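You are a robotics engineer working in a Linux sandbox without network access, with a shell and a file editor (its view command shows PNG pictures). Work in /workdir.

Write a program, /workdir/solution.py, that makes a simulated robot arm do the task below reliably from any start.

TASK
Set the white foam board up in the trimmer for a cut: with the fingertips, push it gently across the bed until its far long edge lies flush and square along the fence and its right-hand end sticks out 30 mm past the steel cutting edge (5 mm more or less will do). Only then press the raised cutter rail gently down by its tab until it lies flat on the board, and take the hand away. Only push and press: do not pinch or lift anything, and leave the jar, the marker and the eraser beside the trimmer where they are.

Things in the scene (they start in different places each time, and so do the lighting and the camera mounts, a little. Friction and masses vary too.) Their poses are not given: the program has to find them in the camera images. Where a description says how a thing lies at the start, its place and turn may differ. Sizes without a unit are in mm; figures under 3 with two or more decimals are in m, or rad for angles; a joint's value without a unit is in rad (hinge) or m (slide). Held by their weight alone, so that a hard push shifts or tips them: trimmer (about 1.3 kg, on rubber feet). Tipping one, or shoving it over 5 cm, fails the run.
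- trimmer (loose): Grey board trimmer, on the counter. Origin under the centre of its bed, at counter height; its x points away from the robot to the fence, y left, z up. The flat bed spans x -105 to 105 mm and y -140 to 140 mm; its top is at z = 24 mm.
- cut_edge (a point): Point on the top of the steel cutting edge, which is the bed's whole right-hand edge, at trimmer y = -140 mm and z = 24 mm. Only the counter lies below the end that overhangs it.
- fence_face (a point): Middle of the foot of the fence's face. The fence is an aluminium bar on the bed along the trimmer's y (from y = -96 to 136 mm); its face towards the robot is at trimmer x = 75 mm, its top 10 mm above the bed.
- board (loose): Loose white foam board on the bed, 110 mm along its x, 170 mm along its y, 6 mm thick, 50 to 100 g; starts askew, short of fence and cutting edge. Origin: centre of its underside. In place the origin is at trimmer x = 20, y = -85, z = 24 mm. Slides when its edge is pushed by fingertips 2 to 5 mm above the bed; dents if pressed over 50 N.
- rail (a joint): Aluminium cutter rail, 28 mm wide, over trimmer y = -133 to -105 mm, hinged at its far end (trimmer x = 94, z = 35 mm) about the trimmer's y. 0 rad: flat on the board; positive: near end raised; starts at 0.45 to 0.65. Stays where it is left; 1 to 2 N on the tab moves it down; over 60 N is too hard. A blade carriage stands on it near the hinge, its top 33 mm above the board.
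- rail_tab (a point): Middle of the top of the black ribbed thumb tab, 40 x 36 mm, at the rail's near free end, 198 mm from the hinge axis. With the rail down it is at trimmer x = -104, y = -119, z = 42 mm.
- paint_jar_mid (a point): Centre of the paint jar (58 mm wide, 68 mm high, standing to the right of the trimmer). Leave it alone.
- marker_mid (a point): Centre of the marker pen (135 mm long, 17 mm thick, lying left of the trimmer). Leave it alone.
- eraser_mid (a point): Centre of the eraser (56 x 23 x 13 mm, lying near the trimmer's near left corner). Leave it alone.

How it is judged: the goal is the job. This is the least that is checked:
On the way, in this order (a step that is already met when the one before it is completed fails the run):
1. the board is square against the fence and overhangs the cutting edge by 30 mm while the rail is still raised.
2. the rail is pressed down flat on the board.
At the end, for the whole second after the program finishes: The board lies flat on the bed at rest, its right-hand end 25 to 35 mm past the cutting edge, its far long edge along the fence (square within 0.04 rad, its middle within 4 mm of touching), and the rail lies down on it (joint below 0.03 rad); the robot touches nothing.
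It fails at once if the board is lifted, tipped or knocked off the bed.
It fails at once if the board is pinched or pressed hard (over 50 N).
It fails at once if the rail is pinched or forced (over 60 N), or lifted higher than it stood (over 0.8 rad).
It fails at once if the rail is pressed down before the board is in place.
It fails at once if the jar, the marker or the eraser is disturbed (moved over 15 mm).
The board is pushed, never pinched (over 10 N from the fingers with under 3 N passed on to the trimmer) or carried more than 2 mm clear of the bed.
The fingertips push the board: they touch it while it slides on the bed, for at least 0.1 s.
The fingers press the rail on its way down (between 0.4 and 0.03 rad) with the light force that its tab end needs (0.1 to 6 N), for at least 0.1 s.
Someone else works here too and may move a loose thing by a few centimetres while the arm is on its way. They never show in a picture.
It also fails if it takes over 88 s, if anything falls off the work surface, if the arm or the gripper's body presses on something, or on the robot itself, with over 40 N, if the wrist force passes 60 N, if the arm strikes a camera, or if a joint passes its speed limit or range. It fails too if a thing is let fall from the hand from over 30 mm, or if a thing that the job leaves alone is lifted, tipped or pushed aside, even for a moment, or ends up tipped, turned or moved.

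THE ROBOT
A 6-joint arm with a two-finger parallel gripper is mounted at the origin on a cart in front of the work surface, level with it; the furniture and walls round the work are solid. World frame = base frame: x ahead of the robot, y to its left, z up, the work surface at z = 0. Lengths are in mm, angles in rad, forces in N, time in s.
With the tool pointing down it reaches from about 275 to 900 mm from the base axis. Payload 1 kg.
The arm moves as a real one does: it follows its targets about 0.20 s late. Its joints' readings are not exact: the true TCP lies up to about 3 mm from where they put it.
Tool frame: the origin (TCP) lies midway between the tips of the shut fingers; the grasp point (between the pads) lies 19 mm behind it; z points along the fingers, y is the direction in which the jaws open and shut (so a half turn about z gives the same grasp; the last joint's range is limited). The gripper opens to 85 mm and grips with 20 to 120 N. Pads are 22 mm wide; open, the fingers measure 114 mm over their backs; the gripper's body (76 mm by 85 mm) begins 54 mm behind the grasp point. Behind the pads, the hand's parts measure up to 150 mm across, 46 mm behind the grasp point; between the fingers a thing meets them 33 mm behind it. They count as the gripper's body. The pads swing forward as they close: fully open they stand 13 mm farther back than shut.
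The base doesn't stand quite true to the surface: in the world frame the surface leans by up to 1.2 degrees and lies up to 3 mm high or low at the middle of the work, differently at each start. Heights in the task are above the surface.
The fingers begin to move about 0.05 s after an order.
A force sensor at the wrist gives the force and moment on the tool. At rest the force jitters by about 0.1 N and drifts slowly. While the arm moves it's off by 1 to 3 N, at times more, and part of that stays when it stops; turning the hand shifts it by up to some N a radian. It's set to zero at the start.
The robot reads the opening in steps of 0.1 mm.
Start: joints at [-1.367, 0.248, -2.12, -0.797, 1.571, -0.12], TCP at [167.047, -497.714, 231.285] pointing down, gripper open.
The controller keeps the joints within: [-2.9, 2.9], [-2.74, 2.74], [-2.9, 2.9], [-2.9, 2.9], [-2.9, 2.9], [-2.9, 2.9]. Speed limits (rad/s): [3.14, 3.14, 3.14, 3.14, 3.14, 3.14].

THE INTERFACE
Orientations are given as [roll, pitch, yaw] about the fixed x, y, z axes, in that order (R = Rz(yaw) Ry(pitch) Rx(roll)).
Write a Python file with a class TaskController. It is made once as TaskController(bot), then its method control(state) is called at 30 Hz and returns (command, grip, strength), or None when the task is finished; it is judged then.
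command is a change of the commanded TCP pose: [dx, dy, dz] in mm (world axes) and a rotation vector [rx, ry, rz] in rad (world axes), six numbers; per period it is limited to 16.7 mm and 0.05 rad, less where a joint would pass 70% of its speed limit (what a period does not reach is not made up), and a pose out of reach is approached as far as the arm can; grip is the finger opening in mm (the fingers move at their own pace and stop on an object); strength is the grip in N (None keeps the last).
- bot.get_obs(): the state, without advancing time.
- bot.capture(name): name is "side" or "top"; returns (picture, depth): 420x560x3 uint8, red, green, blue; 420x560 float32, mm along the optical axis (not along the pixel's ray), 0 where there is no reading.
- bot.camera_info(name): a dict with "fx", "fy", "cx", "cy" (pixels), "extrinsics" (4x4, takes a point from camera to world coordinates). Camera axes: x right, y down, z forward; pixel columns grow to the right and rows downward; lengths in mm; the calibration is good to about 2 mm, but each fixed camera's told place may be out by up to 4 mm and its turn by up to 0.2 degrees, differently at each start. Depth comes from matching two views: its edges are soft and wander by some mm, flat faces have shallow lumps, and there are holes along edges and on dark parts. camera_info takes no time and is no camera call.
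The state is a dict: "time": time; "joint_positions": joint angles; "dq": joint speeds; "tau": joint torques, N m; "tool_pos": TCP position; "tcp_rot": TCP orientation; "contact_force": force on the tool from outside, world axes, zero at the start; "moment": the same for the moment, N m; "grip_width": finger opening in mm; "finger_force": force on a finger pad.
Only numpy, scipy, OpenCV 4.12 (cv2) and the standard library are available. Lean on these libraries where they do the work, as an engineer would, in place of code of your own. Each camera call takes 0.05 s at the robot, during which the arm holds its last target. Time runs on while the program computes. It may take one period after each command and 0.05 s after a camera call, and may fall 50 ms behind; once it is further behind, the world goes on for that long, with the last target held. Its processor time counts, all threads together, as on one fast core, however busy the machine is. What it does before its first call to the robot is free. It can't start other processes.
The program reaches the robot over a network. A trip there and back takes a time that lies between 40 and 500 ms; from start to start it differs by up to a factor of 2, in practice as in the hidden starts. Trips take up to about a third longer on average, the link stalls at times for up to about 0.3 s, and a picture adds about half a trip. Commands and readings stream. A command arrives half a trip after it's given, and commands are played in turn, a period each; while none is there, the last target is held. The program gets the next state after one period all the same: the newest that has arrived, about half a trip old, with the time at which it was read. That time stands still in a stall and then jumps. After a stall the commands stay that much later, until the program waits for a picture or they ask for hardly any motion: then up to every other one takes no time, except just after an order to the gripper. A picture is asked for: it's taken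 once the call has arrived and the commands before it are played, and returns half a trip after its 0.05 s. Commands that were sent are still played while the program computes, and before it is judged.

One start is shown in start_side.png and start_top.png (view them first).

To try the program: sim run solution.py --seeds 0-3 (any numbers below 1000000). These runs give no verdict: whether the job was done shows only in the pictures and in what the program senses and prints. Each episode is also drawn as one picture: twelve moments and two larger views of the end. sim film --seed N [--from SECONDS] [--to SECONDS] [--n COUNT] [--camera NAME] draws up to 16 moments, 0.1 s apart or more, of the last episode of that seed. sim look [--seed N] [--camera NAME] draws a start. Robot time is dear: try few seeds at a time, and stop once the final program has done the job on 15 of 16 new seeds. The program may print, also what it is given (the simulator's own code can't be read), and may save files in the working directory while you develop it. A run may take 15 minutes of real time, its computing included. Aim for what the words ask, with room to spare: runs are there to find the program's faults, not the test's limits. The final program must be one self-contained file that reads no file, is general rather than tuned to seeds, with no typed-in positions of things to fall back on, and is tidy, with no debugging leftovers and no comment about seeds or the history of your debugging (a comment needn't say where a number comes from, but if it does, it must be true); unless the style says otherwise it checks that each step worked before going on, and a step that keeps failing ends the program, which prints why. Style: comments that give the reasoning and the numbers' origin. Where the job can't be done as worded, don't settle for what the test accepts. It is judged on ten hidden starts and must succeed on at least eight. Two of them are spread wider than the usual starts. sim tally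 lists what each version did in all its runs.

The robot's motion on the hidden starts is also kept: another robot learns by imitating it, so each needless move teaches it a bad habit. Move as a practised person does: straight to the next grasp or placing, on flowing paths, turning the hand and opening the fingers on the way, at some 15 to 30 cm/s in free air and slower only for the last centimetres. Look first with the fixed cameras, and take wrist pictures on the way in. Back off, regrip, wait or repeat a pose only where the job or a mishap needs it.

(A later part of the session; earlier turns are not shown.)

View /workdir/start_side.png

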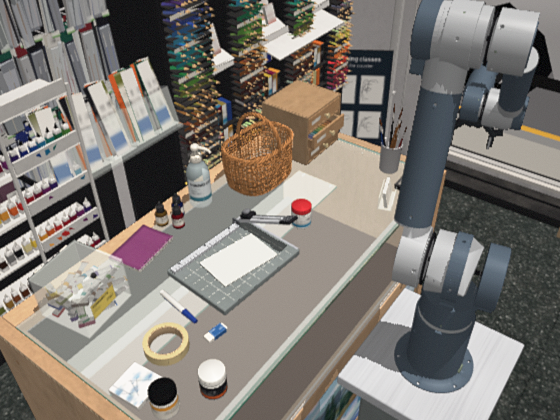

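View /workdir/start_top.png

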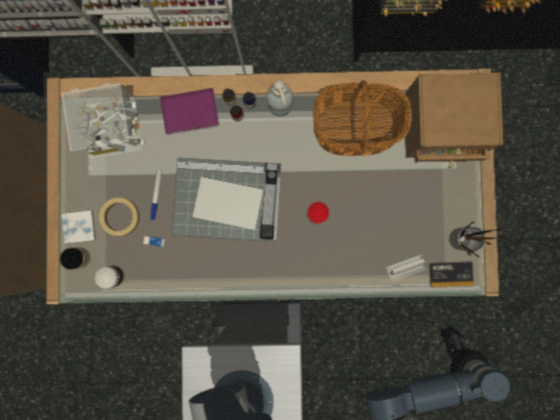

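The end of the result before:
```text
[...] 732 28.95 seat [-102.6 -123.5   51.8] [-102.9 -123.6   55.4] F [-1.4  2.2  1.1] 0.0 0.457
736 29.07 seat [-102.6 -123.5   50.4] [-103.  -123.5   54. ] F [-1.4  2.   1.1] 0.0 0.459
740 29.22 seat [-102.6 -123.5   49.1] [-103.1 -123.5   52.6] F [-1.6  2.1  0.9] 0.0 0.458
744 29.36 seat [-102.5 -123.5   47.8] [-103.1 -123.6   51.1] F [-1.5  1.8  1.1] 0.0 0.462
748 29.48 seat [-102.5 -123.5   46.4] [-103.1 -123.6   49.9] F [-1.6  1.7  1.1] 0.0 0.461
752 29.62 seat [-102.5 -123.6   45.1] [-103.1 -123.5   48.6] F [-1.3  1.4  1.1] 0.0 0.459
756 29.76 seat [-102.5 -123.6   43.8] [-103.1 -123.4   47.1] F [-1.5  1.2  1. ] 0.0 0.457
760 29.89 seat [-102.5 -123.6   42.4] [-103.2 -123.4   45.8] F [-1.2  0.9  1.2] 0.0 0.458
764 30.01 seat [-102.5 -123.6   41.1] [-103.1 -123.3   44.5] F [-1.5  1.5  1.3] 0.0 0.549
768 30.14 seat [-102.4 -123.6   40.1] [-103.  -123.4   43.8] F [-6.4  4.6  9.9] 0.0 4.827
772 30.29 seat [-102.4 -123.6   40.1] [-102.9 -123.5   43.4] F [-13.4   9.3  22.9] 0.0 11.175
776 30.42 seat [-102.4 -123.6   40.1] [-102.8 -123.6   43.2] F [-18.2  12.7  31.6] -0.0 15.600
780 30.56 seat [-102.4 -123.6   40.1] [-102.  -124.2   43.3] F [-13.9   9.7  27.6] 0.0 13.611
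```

```bash
cd /workdir; cat > solution.py <<'E'
"""Set the foam board up in the trimmer, then press the cutter rail down on it.

1. Two spread fingertips push the board's near edge until it is square on the fence.
2. The hand turns a quarter turn and pushes the left end along the fence to a 30 mm overhang.
3. The shut fingertips follow the tab's arc until the rail lies on the board.

The top camera gives the board's place *in the trimmer* to about a millimetre, but camera and
arm may disagree by 10 mm. So the arm is tied to the picture by contacts that the job makes
anyway: the bed gives the height, the fence gives x and the board's end gives y.

Units are mm, rad, N and s. The counter frame has z = 0 on the (slightly leaning) counter and
its origin at WORK_MIDDLE. A pose is (x, y, yaw) in a plane; a hand point is (x, y, z, yaw) in
the trimmer's frame, where z is the height of the spread fingertips and yaw 0 has the jaws
opening along the fence.
"""
import cv2
import numpy as np
from scipy.ndimage import map_coordinates
from scipy.optimize import least_squares
from scipy.spatial.transform import Rotation

cv2.setNumThreads(1)  # processor time is charged for all threads together

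# ---- Sizes from the task description, in the trimmer's frame
BED_HALF, BED_Z = np.array([105.0, 140.0]), 24.0
BOARD_HALF, BOARD_TOP = np.array([55.0, 85.0]), 30.0
BOARD_GOAL = np.array([20.0, -85.0])
OVERHANG, OVERHANG_TOLERANCE = 30.0, 5.0
FENCE_X, FENCE_Y, FENCE_TOP = 75.0, (-96.0, 136.0), 34.0
FENCE_BACK = 92.0  # not given: measured in the top camera's pictures
HINGE_X, HINGE_Z, RAIL_Y = 94.0, 35.0, -119.0
TAB_RADIUS, TAB_RISE = 198.0, 7.0  # the tab's top is at z = 42, 7 above the hinge axis
WORK_MIDDLE = np.array([500.0, 0.0, 0.0])  # centre of the searched part of the counter

# ---- The robot
DT = 1 / 30
# Commands are increments on the start pose of the description. The arm's first readings lie
# some mm and mrad off that pose, so they would make a wrong origin.
START_TCP, START_YAW = np.array([167.047, -497.714, 231.285]), -1.247
SPREAD = 60.0  # opening for pushing: two far-apart tips steer the board, and both fit its 110 end
SHUT_REACH = 5.0  # shut tips reach this much farther than spread ones (13 from fully open)
TIP_FACE = 11.0  # from the TCP to the pushing side of the 22 wide pads
PUSH_Z = BED_Z + 2.5  # low in the 2 to 5 allowed, as the tips' corners are bevelled
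HOP_Z = 62.0  # well above the fence and the board
LEFT_OF_RAIL = -10.0  # least hand y with the jaws along y: 75 half-width + 16 to the tab's side

# ---- Speeds. Contacts are stiff (about 10 N/mm, measured) and a stop takes effect some 0.3 s
# late, so every mm/s of a creep into something solid adds about 3 N.
FAST, BRISK, SLIDE, FEEL, CREEP = 280.0, 160.0, 80.0, 45.0, 5.0
ACCELERATION = 600.0
TURN_RATE = 1.35  # the interface allows 1.5 rad/s
YAW_LENGTH = 100.0  # a radian counts as this many mm of path when corners are rounded

# ---- Loads that end a move. Measured: the board slides at about 0.2 N, the rail at 1 N (up
# to 2 N by the description), and the trimmer begins to slip at about 7 N.
BOARD_LOAD, BED_LOAD, FENCE_LOAD, BUMP_LOAD, SEAT_LOAD, JAM_LOAD = 0.05, 0.8, 2.0, 3.0, 5.0, 10.0
HUG_LOAD = 0.8  # kept up against the fence while the board slides along it

ATTEMPTS = 4  # a whole attempt takes under 20 s of the 88 allowed


class Setback(Exception):
    """A step did not work; a fresh look and another try may mend it."""


class DeadEnd(Exception):
    """The job cannot be finished from here."""


# ------------------------------------------------------------------------------ geometry

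def rot2(angle):
    c, s = np.cos(angle), np.sin(angle)
    return np.array([[c, -s], [s, c]])


def to_parent(pose, xy):
    return np.asarray(xy) @ rot2(pose[2]).T + pose[:2]


def to_local(pose, xy):
    return (np.asarray(xy) - pose[:2]) @ rot2(pose[2])


def plan_path(start, legs, start_speed=0.0):
    """Hand points, one per period, along legs of (end point, top speed, corner size).

    Corners are rounded into parabolas; the speed keeps to ACCELERATION along and across the
    path and to TURN_RATE, and falls to zero at the end.
    """
    scale = np.array([1, 1, 1, YAW_LENGTH])
    corners = np.array([start] + [leg[0] for leg in legs], float) * scale
    spans = np.diff(corners, axis=0)
    lengths = np.linalg.norm(spans, axis=1) + 1e-9
    points, limits = [corners[:1]], [[start_speed]]

    def add_curve(control, end, speed):
        begin = points[-1][-1]
        length = np.linalg.norm(control - begin) + np.linalg.norm(end - control)
        if length > 0.01:
            t = np.linspace(0, 1, int(length / 0.25) + 4)[1:, None]
            points.append((1 - t) ** 2 * begin + 2 * t * (1 - t) * control + t ** 2 * end)
            limits.append(np.full(len(t), speed))

    for i, (_, speed, size) in enumerate(legs):
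        corner, last = corners[i + 1], i == len(legs) - 1
        entry = corner if last else corner - spans[i] * min(size / lengths[i], 0.5 if i else 1.0)
        add_curve((points[-1][-1] + entry) / 2, entry, speed)
        if not last:
            leave = corner + spans[i + 1] * min(size / lengths[i + 1], 0.5)
            add_curve(corner, leave, max(speed, legs[i + 1][1]))
    if len(points) == 1:
        return corners[-1:] / scale

    points, limit = np.vstack(points), np.concatenate(limits)
    s = np.r_[0, np.cumsum(np.linalg.norm(np.diff(points, axis=0), axis=1))]
    tangent = np.gradient(points, s, axis=0)
    bend = np.linalg.norm(np.gradient(tangent, s, axis=0), axis=1)
    limit = np.minimum(limit, np.sqrt(ACCELERATION / (bend + 1e-9)))
    limit = np.minimum(limit, TURN_RATE * YAW_LENGTH / (abs(tangent[:, 3]) + 1e-9))
    limit[-1] = 0
    # The square of the speed may change by at most 2 a ds, forwards and backwards.
    gain = 2 * ACCELERATION * s
    square = np.minimum(np.minimum.accumulate(limit ** 2 - gain) + gain,
                        np.minimum.accumulate((limit ** 2 + gain)[::-1])[::-1] - gain)
    speed = np.sqrt(np.maximum(square, 0))
    times = np.r_[0, np.cumsum(2 * np.diff(s) / (speed[1:] + speed[:-1]))]
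    ticks = np.arange(DT, times[-1] + DT, DT)
    return np.column_stack([np.interp(ticks, times, axis) for axis in points.T]) / scale


# ---------------------------------------------------------------------------- perception

class View:
    """One picture with its depth, tied to the counter frame.

    Depth reads up to 10 mm high or low, so it only gives the counter's lean, heights above the
    counter and what is hidden. Exact places come from edges in the picture.
    """

    def __init__(self, picture, depth, info, lean=None):
        self.gray = picture.astype(np.float32).mean(axis=2)
        lens = np.array([[info["fx"], 0, info["cx"]], [0, info["fy"], info["cy"]], [0, 0, 1]])
        extrinsics = np.asarray(info["extrinsics"])
        turn, eye = extrinsics[:3, :3], extrinsics[:3, 3] - WORK_MIDDLE
        depth = cv2.medianBlur(depth, 3)  # fills single-pixel holes
        v, u = np.indices(depth.shape, dtype=np.float32)
        rays = np.dstack([u, v, np.ones_like(u)]) @ np.float32(turn @ np.linalg.inv(lens)).T
        self.points = rays * depth[..., None] + np.float32(eye)

        slope_x, slope_y, level = self._fit_counter(self.points[::2, ::2].reshape(-1, 3))
        self.lean = Rotation.from_rotvec([slope_y, -slope_x, 0]) if lean is None else lean
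        self.height = self.points @ np.float32([-slope_x, -slope_y, 1]) - np.float32(level)
        self.height[depth == 0] = np.nan
        self.projection = lens @ turn.T @ np.c_[self.lean.as_matrix(), -eye]

        # Masks are grown because depth edges wander. The raised rail hides parts of the board,
        # but only the arm (over 110, higher than the blade carriage) can hide the fence.
        self.hides_board = cv2.dilate(np.uint8(~(self.height < 50)), np.ones((5, 5), np.uint8))
        self.hides_fence = cv2.dilate(np.uint8(self.height > 110), np.ones((9, 9), np.uint8))

    @staticmethod
    def _fit_counter(points):
        """Plane through the lowest large level of the work area, in ever narrower bands."""
        points = points[(abs(points) < [220, 450, 40]).all(axis=1)]
        terms, z = np.c_[points[:, :2], np.ones(len(points))], points[:, 2]
        plane = np.array([0, 0, np.percentile(z, 35)])
        for band in (15, 10, 8, 8, 8):
            near = abs(z - terms @ plane) < band
            plane = np.linalg.lstsq(terms[near], z[near], rcond=None)[0]
        return plane

    def flatten(self, image, pose, z, half, cell):
        """The image as a map of the level z round `pose`: rows along its x, columns along y."""
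        frame = np.zeros((4, 3))
        frame[:2, :2], frame[:, 2] = rot2(pose[2]), [pose[0], pose[1], z, 1]
        cells = np.array([[0, cell, -half[0]], [cell, 0, -half[1]], [0, 0, 1]])
        size = (int(2 * half[1] / cell) + 1, int(2 * half[0] / cell) + 1)
        return cv2.warpPerspective(image, self.projection @ frame @ cells, size,
                                   flags=cv2.INTER_LINEAR | cv2.WARP_INVERSE_MAP)

    def sample(self, image, xy, z, order=1):
        """The image's values at points of the level z."""
        q = xy @ self.projection[:, :2].T + self.projection[:, 2:] @ [z, 1]
        return map_coordinates(image, [q[..., 1] / q[..., 2], q[..., 0] / q[..., 2]],
                               order=order, mode="nearest")


def box_sum(image, rows, columns):
    return cv2.boxFilter(image, -1, (columns, rows), normalize=False,
                         borderType=cv2.BORDER_CONSTANT)


def best_pose(score_map, centre, yaws, half, cell):
    """The highest cell of score_map(frame) over all yaws, as a pose."""
    found = []
    for yaw in yaws:
        frame = np.r_[centre, yaw]
        _, score, _, (column, row) = cv2.minMaxLoc(score_map(frame))
        found.append((score, np.r_[to_parent(frame, np.array([row, column]) * cell - half), yaw]))
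    return max(found, key=lambda item: item[0])[1]


def search_trimmer(view):
    """Rough pose: a bed-sized raised rectangle with a 20 mm rim of bare counter round it."""
    half, cell = np.array([300.0, 380.0]), 4.0
    raised = np.float32((view.height > 14) & (view.height < 48)) - (view.height < 10)
    rows, columns = 2 * (BED_HALF // cell).astype(int) + 1

    def score_map(frame):
        flat = view.flatten(raised, frame, BED_Z, half, cell)
        return 2 * box_sum(flat, rows, columns) - box_sum(flat, rows + 10, columns + 10)

    yaw = best_pose(score_map, (0, 0), np.linspace(-0.72, 0.72, 25), half, cell)[2]
    return best_pose(score_map, (0, 0), yaw + np.linspace(-0.045, 0.045, 7), half, cell)


def search_board(view, trimmer):
    """Rough pose: a board-sized outline that is lighter inside, with white filling it.

    The outline is scored on log brightness, which a shadow only shifts, and each step is capped
    so that a faint true edge counts as much as a strong false one.
    """
    half, cell, cap = np.array([170.0, 230.0]), 2.5, 0.08
    shade = np.where(view.hides_board, np.float32("nan"), np.log(view.gray + 5))
    # The board covers about a third of the bed.
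    grey, white = np.nanpercentile(view.flatten(shade, trimmer, BED_Z, BED_HALF, cell), [35, 92])
    whiteness = np.nan_to_num(np.clip(2 * (shade - grey) / (white - grey) - 1, -1, 1))
    nx, ny = (BOARD_HALF / cell).astype(int)
    grid = np.dstack(np.meshgrid(*(np.arange(-h, h + 1, cell) for h in half), indexing="ij"))

    def score_map(frame):
        fill = view.flatten(np.float32(whiteness), frame, BOARD_TOP, half, cell)
        score = cv2.blur(fill, (2 * ny - 1, 2 * nx - 1)) * float(cap * (nx + ny))
        flat = view.flatten(shade, frame, BOARD_TOP, half, cell)
        for axis, n, side in ((0, nx, (1, 2 * ny - 1)), (1, ny, (2 * nx - 1, 1))):
            step = np.roll(flat, -1, axis) - np.roll(flat, 1, axis)
            step[np.isnan(step)] = 0
            edge = box_sum(np.clip(step, -cap, cap), *side)
            score += np.roll(edge, n, axis) - np.roll(edge, -n, axis)
        # The board's centre is over the bed, and the fence stops it at the goal's x.
        centre = grid @ rot2(frame[2] - trimmer[2]).T
        score[(centre[..., 0] > BOARD_GOAL[0] + 6) | (abs(centre) > BED_HALF).any(axis=2)] = -1e3
        return score

    return best_pose(score_map, trimmer[:2], trimmer[2] + np.linspace(-0.6, 0.6, 31), half, cell)


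def outline_marks(x_range, y_range):
    """Rows of (x, y, outward normal) every 2 mm round a rectangle, clear of its blurred corners."""
    xs, ys = (np.arange(low + 4, high - 3.9, 2.0) for low, high in (x_range, y_range))
    return np.array([(x, y, n, 0) for x, n in zip(x_range, (-1, 1)) for y in ys]
                    + [(x, y, 0, n) for y, n in zip(y_range, (-1, 1)) for x in xs])


# The fence fixes the trimmer: the bed's own outline is blurred by its bevel and side faces.
FENCE_MARKS = outline_marks((FENCE_X, FENCE_BACK), FENCE_Y)
BOARD_MARKS = outline_marks(*np.outer(BOARD_HALF, [-1, 1]))


def fit_outline(view, pose, marks, z, hidden):
    """Fit a light rectangle at height z to the picture's edges, to a fraction of a pixel.

    Returns the pose and how many marks on the long sides and on the ends agree with it.
    """
    for reach in (8, 5, 4):
        offsets = np.arange(-reach - 2, reach + 2.1, 0.5)
        normals = marks[:, 2:] @ rot2(pose[2]).T
        base = to_parent(pose, marks[:, :2])
        across = base[:, None] + normals[:, None] * offsets[:, None]
        profile = view.sample(view.gray, across, z)
        drop = profile[:, :-8] - profile[:, 8:]  # fall in brightness over 4 mm, outwards
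        peak, contrast = drop.argmax(axis=1), drop.max(axis=1)
        # The edge is the centroid of the top of the strongest fall.
        weight = np.clip(drop - 0.6 * contrast[:, None], 1e-6, None)
        weight *= abs(np.arange(drop.shape[1]) - peak[:, None]) <= 6
        edges = base + normals * (weight @ offsets[4:-4] / weight.sum(axis=1))[:, None]
        good = ((contrast > 5) & (peak > 0) & (peak < drop.shape[1] - 1)  # pixel noise is about 1
                & ~view.sample(hidden, across, z, order=0).any(axis=1))
        used, edges, prior = marks[good], edges[good], pose

        def misfit(trial):
            gaps = ((to_local(trial, edges) - used[:, :2]) * used[:, 2:]).sum(axis=1)
            return np.r_[gaps, (trial - prior) * [0.1, 0.1, 10]]  # holds what is not in sight

        fit = least_squares(misfit, pose, loss="cauchy", x_scale=[1, 1, 0.01], ftol=1e-4)
        pose = fit.x
    sides, ends = abs(used[abs(fit.fun[:-3]) < 2, 2:]).sum(axis=0)
    return pose, sides, ends


def find_trimmer(view, last):
    """The trimmer's pose on the counter; `last` is its pose in the picture before, or None."""
    rough = search_trimmer(view)
    stayed = last is not None and (abs(rough - last) < [8, 8, 0.06]).all()
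    pose, sides, ends = fit_outline(view, last if stayed else rough, FENCE_MARKS, FENCE_TOP,
                                    view.hides_fence)
    if sides < 40 or (ends < 3 and not stayed):
        raise Setback("the trimmer's fence is not in sight")
    return pose


def find_board(view, trimmer):
    """The board's pose in the trimmer's frame."""
    rough = search_board(view, trimmer)
    # Next to the equally light fence the board shows no true edge.
    marks = BOARD_MARKS[to_local(trimmer, to_parent(rough, BOARD_MARKS[:, :2]))[:, 0] < FENCE_X - 7]
    pose, sides, ends = fit_outline(view, rough, marks, BOARD_TOP, view.hides_board)
    if sides < 8 or ends < 12 or sides + ends < 40:
        raise Setback("the board's edges are not in sight")
    return np.r_[to_local(trimmer, pose[:2]), pose[2] - trimmer[2]]


def find_rail_angle(view, trimmer):
    """Median angle of the depth points on the rail's middle, between carriage and tab."""
    low = (view.height > 30) & (view.height < 190)
    x, y = to_local(trimmer, view.lean.apply(view.points[low], inverse=True)[:, :2]).T
    on_rail = (abs(y - RAIL_Y) < 7) & (x > -50) & (x < 15)
    if on_rail.sum() < 15:
        raise Setback("the rail is not in sight")
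    out, up = HINGE_X - x[on_rail], view.height[low][on_rail] - HINGE_Z
    # The rail's top is as far above the hinge axis as its underside (z = 30) is below it.
    return np.median(np.arctan2(up, out) - (HINGE_Z - BOARD_TOP) / np.hypot(up, out))


def tab_point(angle):
    """The hand point that puts the shut fingertips on the tab with the rail at this angle."""
    out, up = rot2(angle) @ [TAB_RADIUS, TAB_RISE]
    return np.array([HINGE_X - out, RAIL_Y, HINGE_Z + up + SHUT_REACH, np.pi / 2])


# ------------------------------------------------------------------------------- control

class TaskController:
    """The job is a generator that yields once per period, after it has set the hand's target."""

    def __init__(self, bot):
        self.bot = bot
        self.state = self.earlier = bot.get_obs()
        self.position = self.sent_position = START_TCP
        self.turn = self.sent_turn = Rotation.from_euler("xyz", [np.pi, 0, START_YAW])
        self.opening = SPREAD
        self.view = self.lean = self.trimmer = self.board = self.rail_angle = None
        # Where the arm reads itself minus where the camera has it, in the counter frame.
        self.offset = np.array([0, 0, -SHUT_REACH])
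        self.height_known = self.bed_doubtful = False
        self.job = self._job()

    def control(self, state):
        self.earlier, self.state = self.state, state
        try:
            next(self.job)
        except StopIteration:
            return None
        command = np.r_[self.position - self.sent_position,
                        (self.turn * self.sent_turn.inv()).as_rotvec()]
        self.sent_position, self.sent_turn = self.position, self.turn
        return command, self.opening, 20.0

    # ---- the job

    def _job(self):
        for attempt in range(ATTEMPTS):
            try:
                if attempt and self.board is not None:
                    yield from self._withdraw()
                self._look(rail=True)
                if not (self.height_known and self._is_flush()):
                    yield from self._push_to_fence()
                if self._shortfall() > 3:
                    yield from self._push_along_fence()
                yield from self._press_rail()
                print(f"Done: the rail is down and the board overhangs by "
                      f"{OVERHANG - self._shortfall():.1f} mm.")
                return
            except Setback as why:
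                print(f"Attempt {attempt + 1}: {why}.")
            except DeadEnd as why:
                print(f"Stopping: {why}.")
                return
        print(f"Stopping: the job failed {ATTEMPTS} times.")
        if self.board is not None:
            yield from self._withdraw()

    def _push_to_fence(self):
        # Look again from just above the landing place, since things may have been moved. Up to
        # then the hand keeps 20 mm more from the rail, which may have been moved too.
        x, y, _ = self._landing()
        yield from self._move(self._route((x, max(y, LEFT_OF_RAIL + 20), HOP_Z - 8, 0)))
        self._look()
        x, y, bed_in_reach = self._landing()
        legs = [((x, y, PUSH_Z + 18, 0), BRISK, 12), ((x, y, PUSH_Z, 0), SLIDE, 3)]
        if not self.height_known:
            if bed_in_reach and not self.bed_doubtful:
                yield from self._feel_height(x, y, BED_Z)
                legs = []
            else:  # the board's own top is as good a gauge
                yield from self._feel_height(x + 40, y, BOARD_TOP)
                legs = [((x, y, BOARD_TOP + 10, 0), BRISK, 6), legs[1]]

        # Slide briskly to just short of the fence, then creep until it is felt.
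        flush_x = FENCE_X - 2 * BOARD_HALF[0] - TIP_FACE
        felt = yield from self._follow(legs + [((flush_x - 7, y, PUSH_Z, 0), FEEL, 0),
                                               ((flush_x + 14, y, PUSH_Z, 0), CREEP + 1, 0)],
                                       FENCE_LOAD)
        contact = self._reading()
        # Back off level: tips that rise or turn while they press would lever the board up.
        self._aim(np.r_[contact[0], self._target()[1:]])
        yield from self._follow([(self._target() - [7, 0, 0, 0], SLIDE, 0)])
        self._look()
        if not (felt and self._is_flush()):
            # The likely cause is a false height, which lets the tips pass over the board.
            self.height_known, self.bed_doubtful = False, True
            raise Setback("the board did not come to lie along the fence")
        self._correct(0, contact[0] - flush_x)

    def _push_along_fence(self):
        # Slightly nearer than the board's middle and turned 0.01 rad, so that the near finger
        # leads and swings the board's front end towards the fence rather than away.
        x, yaw = BOARD_GOAL[0] - 3, np.pi / 2 + 0.01
        end_y = self.board[1] + BOARD_HALF[1] + TIP_FACE
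        goal_y = BOARD_GOAL[1] + BOARD_HALF[1] + TIP_FACE
        # The touch is known 0.3 s late; by then the board must not be near its goal.
        speed = min(FEEL, 1.5 * self._shortfall())
        felt = yield from self._follow(
            self._route((x, end_y + 26, HOP_Z, yaw))
            + [((x, end_y + 26, PUSH_Z, yaw), BRISK, 12),
               ((x, end_y + 12, PUSH_Z, yaw), SLIDE, 0),
               ((x, max(end_y - 32, goal_y + 2), PUSH_Z, yaw), speed, 0)], BOARD_LOAD)
        if felt:
            before, after = self._reading(self.earlier), self._reading()
            if after[2] > PUSH_Z + 2 or abs(after[1] - end_y) > 25:
                yield from self._recoil([0, 0, 1])
            # The touch lies between two readings. After a gap in them, erring early is safe:
            # a board that is short can be pushed on, one that is too far cannot be pulled back.
            self._correct(1, before[1] - min((before[1] - after[1]) / 2, 1.5) - end_y)
            yield from self._slide(max(self._target()[1] - goal_y, 0), speed)
        yield from self._settle()
        self._look()
        for _ in range(2):
            if self._is_flush() and 2 < self._shortfall() < 20:
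                yield from self._slide(self._shortfall())
                yield from self._settle()
                self._look()
        # Straight off the board's end before the hand rises.
        self._aim(self._target())
        if not self._is_placed():
            yield from self._recoil([0, 1, 0], "the board is not in place after the push")

    def _press_rail(self):
        here = self._target()
        above = self.rail_angle + 0.13  # 26 mm over the tab; the angle is good to about 0.03
        legs = [(tab_point(above), BRISK, 0)]
        if here[1] > RAIL_Y + 50:  # rise on the left of the rail, and cross only above it
            top = tab_point(above)
            legs = [(here + [0, 10, 3, 0], SLIDE, 6),
                    ((top[0], RAIL_Y + 85, top[2] + 15, top[3]), FAST, 70)] + legs
        self.opening = 0.0
        yield from self._move(legs)
        # Pressing cannot be undone, so the board is checked at the last moment.
        self._look()
        if not self._is_placed():
            if self._shortfall() < -OVERHANG_TOLERANCE:
                raise DeadEnd("the board sticks out too far, and the rail bars pushing it back")
            raise Setback("the board is no longer in place")

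        # Follow the tab's arc, so that the tips need not slip on it, and creep the last 2.5 mm.
        flat = tab_point(0)
        arc = [(tab_point(angle), SLIDE, 20) for angle in np.linspace(above, 0, 7)[1:-1]]
        felt = yield from self._follow(arc + [(flat + [0, 0, 2.5, 0], SLIDE, 0),
                                              (flat - [0, 0, 5, 0], CREEP - 1, 0)], SEAT_LOAD)
        contact = self._reading()
        self._aim(np.r_[self._target()[:2], contact[2], flat[3]])
        if not felt or contact[2] - flat[2] > 4:  # 4 mm at the tab are 0.02 rad
            raise Setback("the rail was not felt to seat on the board")
        yield from self._withdraw()
        self._look(rail=True)
        if self.rail_angle > 0.15:
            raise Setback("the rail is still raised")
        if not self._is_placed():
            raise DeadEnd("the board has shifted under the rail")

    # ---- what the camera says

    def _look(self, rail=False):
        self.view = View(*self.bot.capture("top"), self.bot.camera_info("top"), self.lean)
        self.lean = self.view.lean
        self.trimmer = find_trimmer(self.view, self.trimmer)
        self.board = find_board(self.view, self.trimmer)
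        if rail:
            self.rail_angle = find_rail_angle(self.view, self.trimmer)

    def _shortfall(self):
        return self.board[1] - BOARD_GOAL[1]

    def _is_flush(self):
        """Within about two thirds of the 4 mm and 0.04 rad allowed; the rest is for the camera."""
        return BOARD_GOAL[0] - self.board[0] < 2.7 and abs(self.board[2]) < 0.027

    def _is_placed(self):
        return self._is_flush() and -OVERHANG_TOLERANCE < self._shortfall() < 3.5

    def _landing(self):
        """Hand x and y behind the board's near edge, and whether there is bed under the tips."""
        x, y, yaw = self.board
        hand_y = max(y - BOARD_HALF[0] * np.sin(yaw), LEFT_OF_RAIL)
        backs = hand_y + np.array([-1, 1]) * (SPREAD / 2 + 10)
        edge = min(x - BOARD_HALF[0] / np.cos(yaw) - (backs - y) * np.tan(yaw))
        # The tips keep 12 mm, the camera's worst error, from the board, or down to 9 mm where
        # they need that to have as much bed under them.
        strip = edge + BED_HALF[0]
        gap = min(12, strip / 2) if strip >= 18 else 12
        return edge - gap - TIP_FACE, hand_y, strip >= 18

    # ---- moves

    def _route(self, goal):
        """Legs through free air to a point on the left of the rail."""
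        here = self._target()
        self.opening = SPREAD
        if here[1] < LEFT_OF_RAIL - 15:  # cross above the tab, whose near end is 12 mm higher
            over = tab_point(self.rail_angle)[2] + 45
            legs = [((goal[0] - 10, max(goal[1] - 15, 0), over, goal[3]), FAST, 100)]
            if here[2] < over - 10 and here[1] > 2 * RAIL_Y:
                legs.insert(0, ((here[0], here[1], over, here[3]), FAST, 20))
        elif here[2] < HOP_Z - 10:
            legs = [((here[0], here[1], HOP_Z, here[3]), BRISK, 90)]
        else:
            legs = []
        return legs + [(goal, FAST, 90)]

    def _withdraw(self):
        """Up, then back towards the robot, out of the camera's way."""
        x, y, z, yaw = self._target()
        yield from self._follow([((x, y, z + 70, yaw), BRISK, 35),
                                 ((-160, y, z + 100, yaw), FAST, 0)])

    def _feel_height(self, x, y, level):
        """Touch down lightly on a surface of known height, and rise to 2.5 mm above it."""
        # The counter and the arm's reading may each be 3 mm out.
        felt = yield from self._follow([((x, y, level + 16, 0), BRISK, 8),
                                        ((x, y, level + 7, 0), SLIDE, 0),
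                                        ((x, y, level - 10, 0), CREEP + 2, 0)], BED_LOAD)
        error = self._reading()[2] - level
        if not felt or error > 9:
            self.bed_doubtful = True
            yield from self._recoil([0, 0, 1], "the fingertips did not meet the expected surface")
        self._correct(2, error)
        self.height_known = True
        self._aim((x, y, level + PUSH_Z - BED_Z, 0))
        for _ in range(3):  # the tips must unload before they move sideways
            yield

    def _slide(self, distance, start_speed=0.0):
        """Push the board along the fence while keeping it lightly against it.

        The rubber tips carry the board sideways too, and wedge it if their line runs into the
        fence. So they drift that way only while the load is small, and give way when it grows.
        """
        start, drift = self._target(), 0.0
        for point in plan_path(start, [(start - [0, distance, 0, 0], SLIDE, 0)], start_speed):
            if self._load() > JAM_LOAD:
                yield from self._recoil([0, 1, 0], "the board jammed on its way along the fence")
            drift += np.clip(2.0 * (HUG_LOAD - self._load()), -2.5, 1.0) * DT
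            self._aim(point + [drift, 0, 0, 0])
            yield

    def _move(self, legs):
        """Follow legs on which nothing should be touched."""
        if (yield from self._follow(legs, BUMP_LOAD)):
            back = self._reading() - self._target()[:3]
            yield from self._recoil(back / (np.linalg.norm(back) + 1e-9))

    def _recoil(self, direction, why="the hand met something unexpected"):
        """Back 10 mm out of a contact and give the step up."""
        yield from self._follow([(np.r_[self._reading() + 10 * np.asarray(direction),
                                        self._target()[3]], BRISK, 0)])
        raise Setback(why)

    def _follow(self, legs, stop_load=np.inf):
        """Follow legs; return True as soon as the load rises past stop_load."""
        armed, last = False, self._target()
        for point in plan_path(last, legs):
            # Creeping on while the link stalls would pile up travel that cannot be recalled.
            creeping = np.linalg.norm(point - last) < 2 * CREEP * DT
            while creeping and self.state["time"] == self.earlier["time"]:
                yield
            # Readings are late, so the last contact must be seen to end before a new one counts.
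            armed = armed or self._load() < stop_load / 4
            if armed and self._load() > stop_load:
                return True
            self._aim(point)
            last = point
            yield
        return False

    def _settle(self):
        """Wait, for 0.7 s at most, until the lagging arm has reached its target."""
        for _ in range(21):
            if abs(self._reading()[1] - self._target()[1]) < 1.0:
                return
            yield

    # ---- between the trimmer's frame and the arm

    def _load(self):
        """Contact force: the pads' reading (a mean of two, free of drift), or the wrist's where
        that is beyond its own error, as when another part of the hand touches."""
        return max(2 * self.state["finger_force"], np.linalg.norm(self.state["contact_force"]) - 8)

    def _aim(self, point):
        on_counter = np.r_[to_parent(self.trimmer, point[:2]), point[2]]
        self.position = WORK_MIDDLE + self.lean.apply(on_counter + self.offset)
        self.turn = self.lean * Rotation.from_euler("xyz", [np.pi, 0, self.trimmer[2] + point[3]])

    def _in_trimmer(self, position):
        on_counter = self.lean.apply(position - WORK_MIDDLE, inverse=True) - self.offset
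        return np.r_[to_local(self.trimmer, on_counter[:2]), on_counter[2]]

    def _target(self):
        """The hand point that is commanded now."""
        yaw = (self.lean.inv() * self.turn).as_euler("xyz")[2] - self.trimmer[2]
        return np.r_[self._in_trimmer(self.position), yaw]

    def _reading(self, state=None):
        """Where the arm reads its fingertips to be."""
        return self._in_trimmer(np.asarray((state or self.state)["tool_pos"]))

    def _correct(self, axis, error):
        """Learn that the arm reads `error` too much along one of the trimmer's axes."""
        self.offset += Rotation.from_euler("z", self.trimmer[2]).apply(error * np.eye(3)[axis])
E
cat > hooks.txt <<'E'

import pickle, time as _t, inspect
_Base=TaskController
class _Bot:
    def __init__(s,b): s.b=b; s.pics=[]
    def get_obs(s): return s.b.get_obs()
    def camera_info(s,n): return s.b.camera_info(n)
    def capture(s,n):
        r=s.b.capture(n); s.pics.append((n,*r,s.b.camera_info(n))); return r
class TaskController(_Base):
    def __init__(s,bot):
        np.set_printoptions(precision=3,suppress=True,linewidth=200)
        super().__init__(_Bot(bot)); s.log=[]; s.pk={}
    def _look(s,rail=False):
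        super()._look(rail); print('%.1f look'%s.state['time'],s.trimmer.round(3),s.board.round(3),'rail %.2f'%s.rail_angle if rail else '')
    def _correct(s,a,e):
        print('%.1f corr'%s.state['time'],'xyz'[a],'%.1f'%e); super()._correct(a,e)
    def control(s,st):
        r=super().control(st)
        g=s.job; names=[]
        while g is not None and g.gi_frame is not None: names.append(g.gi_code.co_name); g=g.gi_yieldfrom
        tag='/'.join(n.strip('_') for n in names[1:])
        if s.trimmer is not None: s.log.append((tag,s._target(),s._reading(),st,s._load()))
        if r is None:
            s.bot.capture('side')
            print('id %d'%abs(s.log[0][1][0]*100))
            pickle.dump((s.log,s.bot.pics),open('/workdir/data/r_%d.pkl'%abs(s.log[0][1][0]*100),'wb'))
            ev=[];on=None
            for l in s.log:
                if l[4]>1.5 and on is None: on=[l[3]['time'],0,l[0]]
                if on is not None:
                    on[1]=max(on[1],l[4])
                    if l[4]<0.3: ev.append('%.1fs %.1fN %s'%tuple(on)); on=None
            print('; '.join(ev)); print('seat z', min(l[2][2] for l in s.log if l[2][1]<-100)-tab_point(0)[2])
        return r
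E
cat > t1.py <<'E'
import pickle,glob,time,numpy as np
from solution import *
np.set_printoptions(precision=3,suppress=True,linewidth=200)
for f in sorted(glob.glob('data/g_*')):
    d=pickle.load(open(f,'rb')); t=time.time(); V=View(*d['top'][0],d['top_info']); T=find_trimmer(V,None); B=find_board(V,T); print(T,B,'%.3f'%find_rail_angle(V,T),'%.3f'%(time.time()-t))
for f in sorted(glob.glob('data/e_*')):
    log,pics,tilt,T=pickle.load(open(f,'rb')); T=None; lean=None
    for tag,n,im,dep,info,st in pics:
        if n=='top':
            V=View(im,dep,info,lean); lean=V.lean
            try: T=find_trimmer(V,T); print(tag,T,find_board(V,T))
            except Setback as e: print(tag,e)
p=plan_path((-53,10,26.5,0),[((-53,10,62,0),160,90),((17,130,62,1.58),280,90),((17,130,26.5,1.58),160,12),((17,116,26.5,1.58),80,0),((17,70,26.5,1.58),45,0)])
print(len(p)/30); print(np.c_[p,np.r_[0,np.linalg.norm(np.diff(p[:,:3],axis=0),axis=1)*30]][::3])
E
OMP_NUM_THREADS=1 python3 t1.py
```

```text
[-11.989  24.367   0.03 ] [-16.742   4.524  -0.106] 0.579 0.087
[  7.649 -65.529  -0.197] [-4.335 28.764  0.073] 0.546 0.072
[ 53.566 -16.641   0.181] [-12.667   5.602  -0.032] 0.528 0.072
[ 35.453 -11.343  -0.164] [-18.993  20.935  -0.096] 0.465 0.072
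[55.065 -3.109 -0.086] [-17.633   3.991  -0.147] 0.436 0.072
[-11.152 -22.346  -0.172] [-7.574  3.419 -0.104] 0.593 0.070
[55.143 25.317 -0.108] [-13.492  26.757   0.102] 0.589 0.076
[47.737  8.68  -0.05 ] [-0.969 15.742 -0.054] 0.562 0.075
[ 23.798 -67.349  -0.19 ] [-33.409  -7.332  -0.073] 0.639 0.074
[  7.785 -43.47   -0.141] [-9.413 -8.552  0.108] 0.517 0.072
[-12.134 -78.373   0.115] [-3.147  3.646 -0.041] 0.467 0.071
[-36.313 -89.35    0.108] [-11.407  41.312   0.064] 0.447 0.072
[ -3.44  -44.093  -0.132] [-12.435  -4.518  -0.121] 0.580 0.072
[34.288 -5.529  0.147] [-9.787 17.686 -0.153] 0.540 0.073
[-33.015 -46.751  -0.098] [-17.342  30.125  -0.158] 0.616 0.071
[17.02  37.639 -0.181] [-8.414 -8.101 -0.048] 0.529 0.072
start [  7.649 -65.529  -0.197] [-4.335 28.764  0.073]
high [  7.668 -65.502  -0.197] [-4.376 28.725  0.073]
hover [  7.647 -65.594  -0.196] [-4.396 28.798  0.073]
fhold the board's edges are not in sight
hover2 the board's edges are not in sight
short [ 88.265 -73.978  -0.477] [-70.104  94.225  -0.655]
push3 [ 88.29  -73.889  -0.477] [-33.748 141.663  -0.651]
mid [ 88.277 -73.941  -0.477] [-33.81  141.783  -0.65 ]
overtab the trimmer's fence is not in sight
away [ 88.288 -73.922  -0.478] [-21.676  57.304  -0.648]
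start [ 53.566 -16.641   0.181] [-12.667   5.602  -0.032]
high [ 53.573 -16.63    0.181] [-12.884   5.625  -0.034]
hover [ 53.581 -16.666   0.18 ] [-12.856   5.638  -0.034]
fhold the board's edges are not in sight
hover2 [ 54.239 -15.568   0.176] [19.388 11.421  0.003]
short [ 54.478 -16.713   0.184] [ 19.011 -68.736  -0.004]
push3 [ 55.27  -16.953   0.185] [ 18.505 -80.328  -0.004]
mid [ 55.013 -16.966   0.184] [ 17.614 -86.428   0.013]
overtab [ 55.039 -17.033   0.184] [ 17.939 -86.544   0.015]
away [ 55.293 -16.71    0.188] [ 17.846 -87.051   0.013]
start [ 35.453 -11.343  -0.164] [-18.993  20.935  -0.096]
high [ 35.504 -11.171  -0.164] [-19.067  20.693  -0.094]
hover [ 35.495 -11.154  -0.164] [-19.111  20.674  -0.095]
fhold the board's edges are not in sight
hover2 the board's edges are not in sight
short [110.711 -37.881  -0.285] [-12.998 118.819   0.506]
push3 [110.233 -37.753  -0.283] [-71.824  91.655  -0.477]
mid [110.158 -37.93   -0.283] [-18.229  64.331  -0.477]
overtab [110.116 -37.962  -0.282] [  9.338 117.721  -0.477]
away [110.127 -37.987  -0.283] [  9.305 117.753  -0.476]
3.0
[[-52.999  10.001  26.837   0.      0.   ]
 [-52.82   10.309  31.796   0.004  69.455]
 [-51.311  12.895  41.358   0.038 109.456]
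 [-47.546  19.349  50.335   0.123 124.858]
 [-41.718  29.34   56.705   0.255 128.89 ]
 [-35.737  39.593  59.943   0.39  121.377]
 [-29.756  49.846  61.498   0.525 119.245]
 [-23.775  60.099  61.995   0.66  118.721]
 [-17.794  70.353  62.      0.795 118.701]
 [-11.813  80.606  61.994   0.93  118.701]
 [ -5.832  90.859  61.715   1.065 118.779]
 [  0.149 101.112  60.892   1.2   119.164]
 [  6.13  111.365  59.195   1.335 120.53 ]
 [ 11.889 121.239  55.886   1.465 113.496]
 [ 15.708 127.785  50.859   1.551  81.406]
 [ 16.99  129.983  44.89    1.58   62.158]
 [ 17.    129.908  35.91    1.58  109.226]
 [ 17.    127.235  28.156   1.58   64.907]
 [ 17.    121.344  26.5     1.58   73.235]
 [ 17.    114.973  26.5     1.58   47.333]
 [ 17.    110.473  26.5     1.58   45.   ]
 [ 17.    105.973  26.5     1.58   45.   ]
 [ 17.    101.473  26.5     1.58   45.   ]
 [ 17.     96.973  26.5     1.58   45.   ]
 [ 17.     92.473  26.5     1.58   45.   ]
 [ 17.     87.973  26.5     1.58   45.   ]
 [ 17.     83.473  26.5     1.58   45.   ]
 [ 17.     78.973  26.5     1.58   45.   ]
 [ 17.     74.473  26.5     1.58   45.   ]
 [ 17.     70.418  26.5     1.58   31.889]]
```

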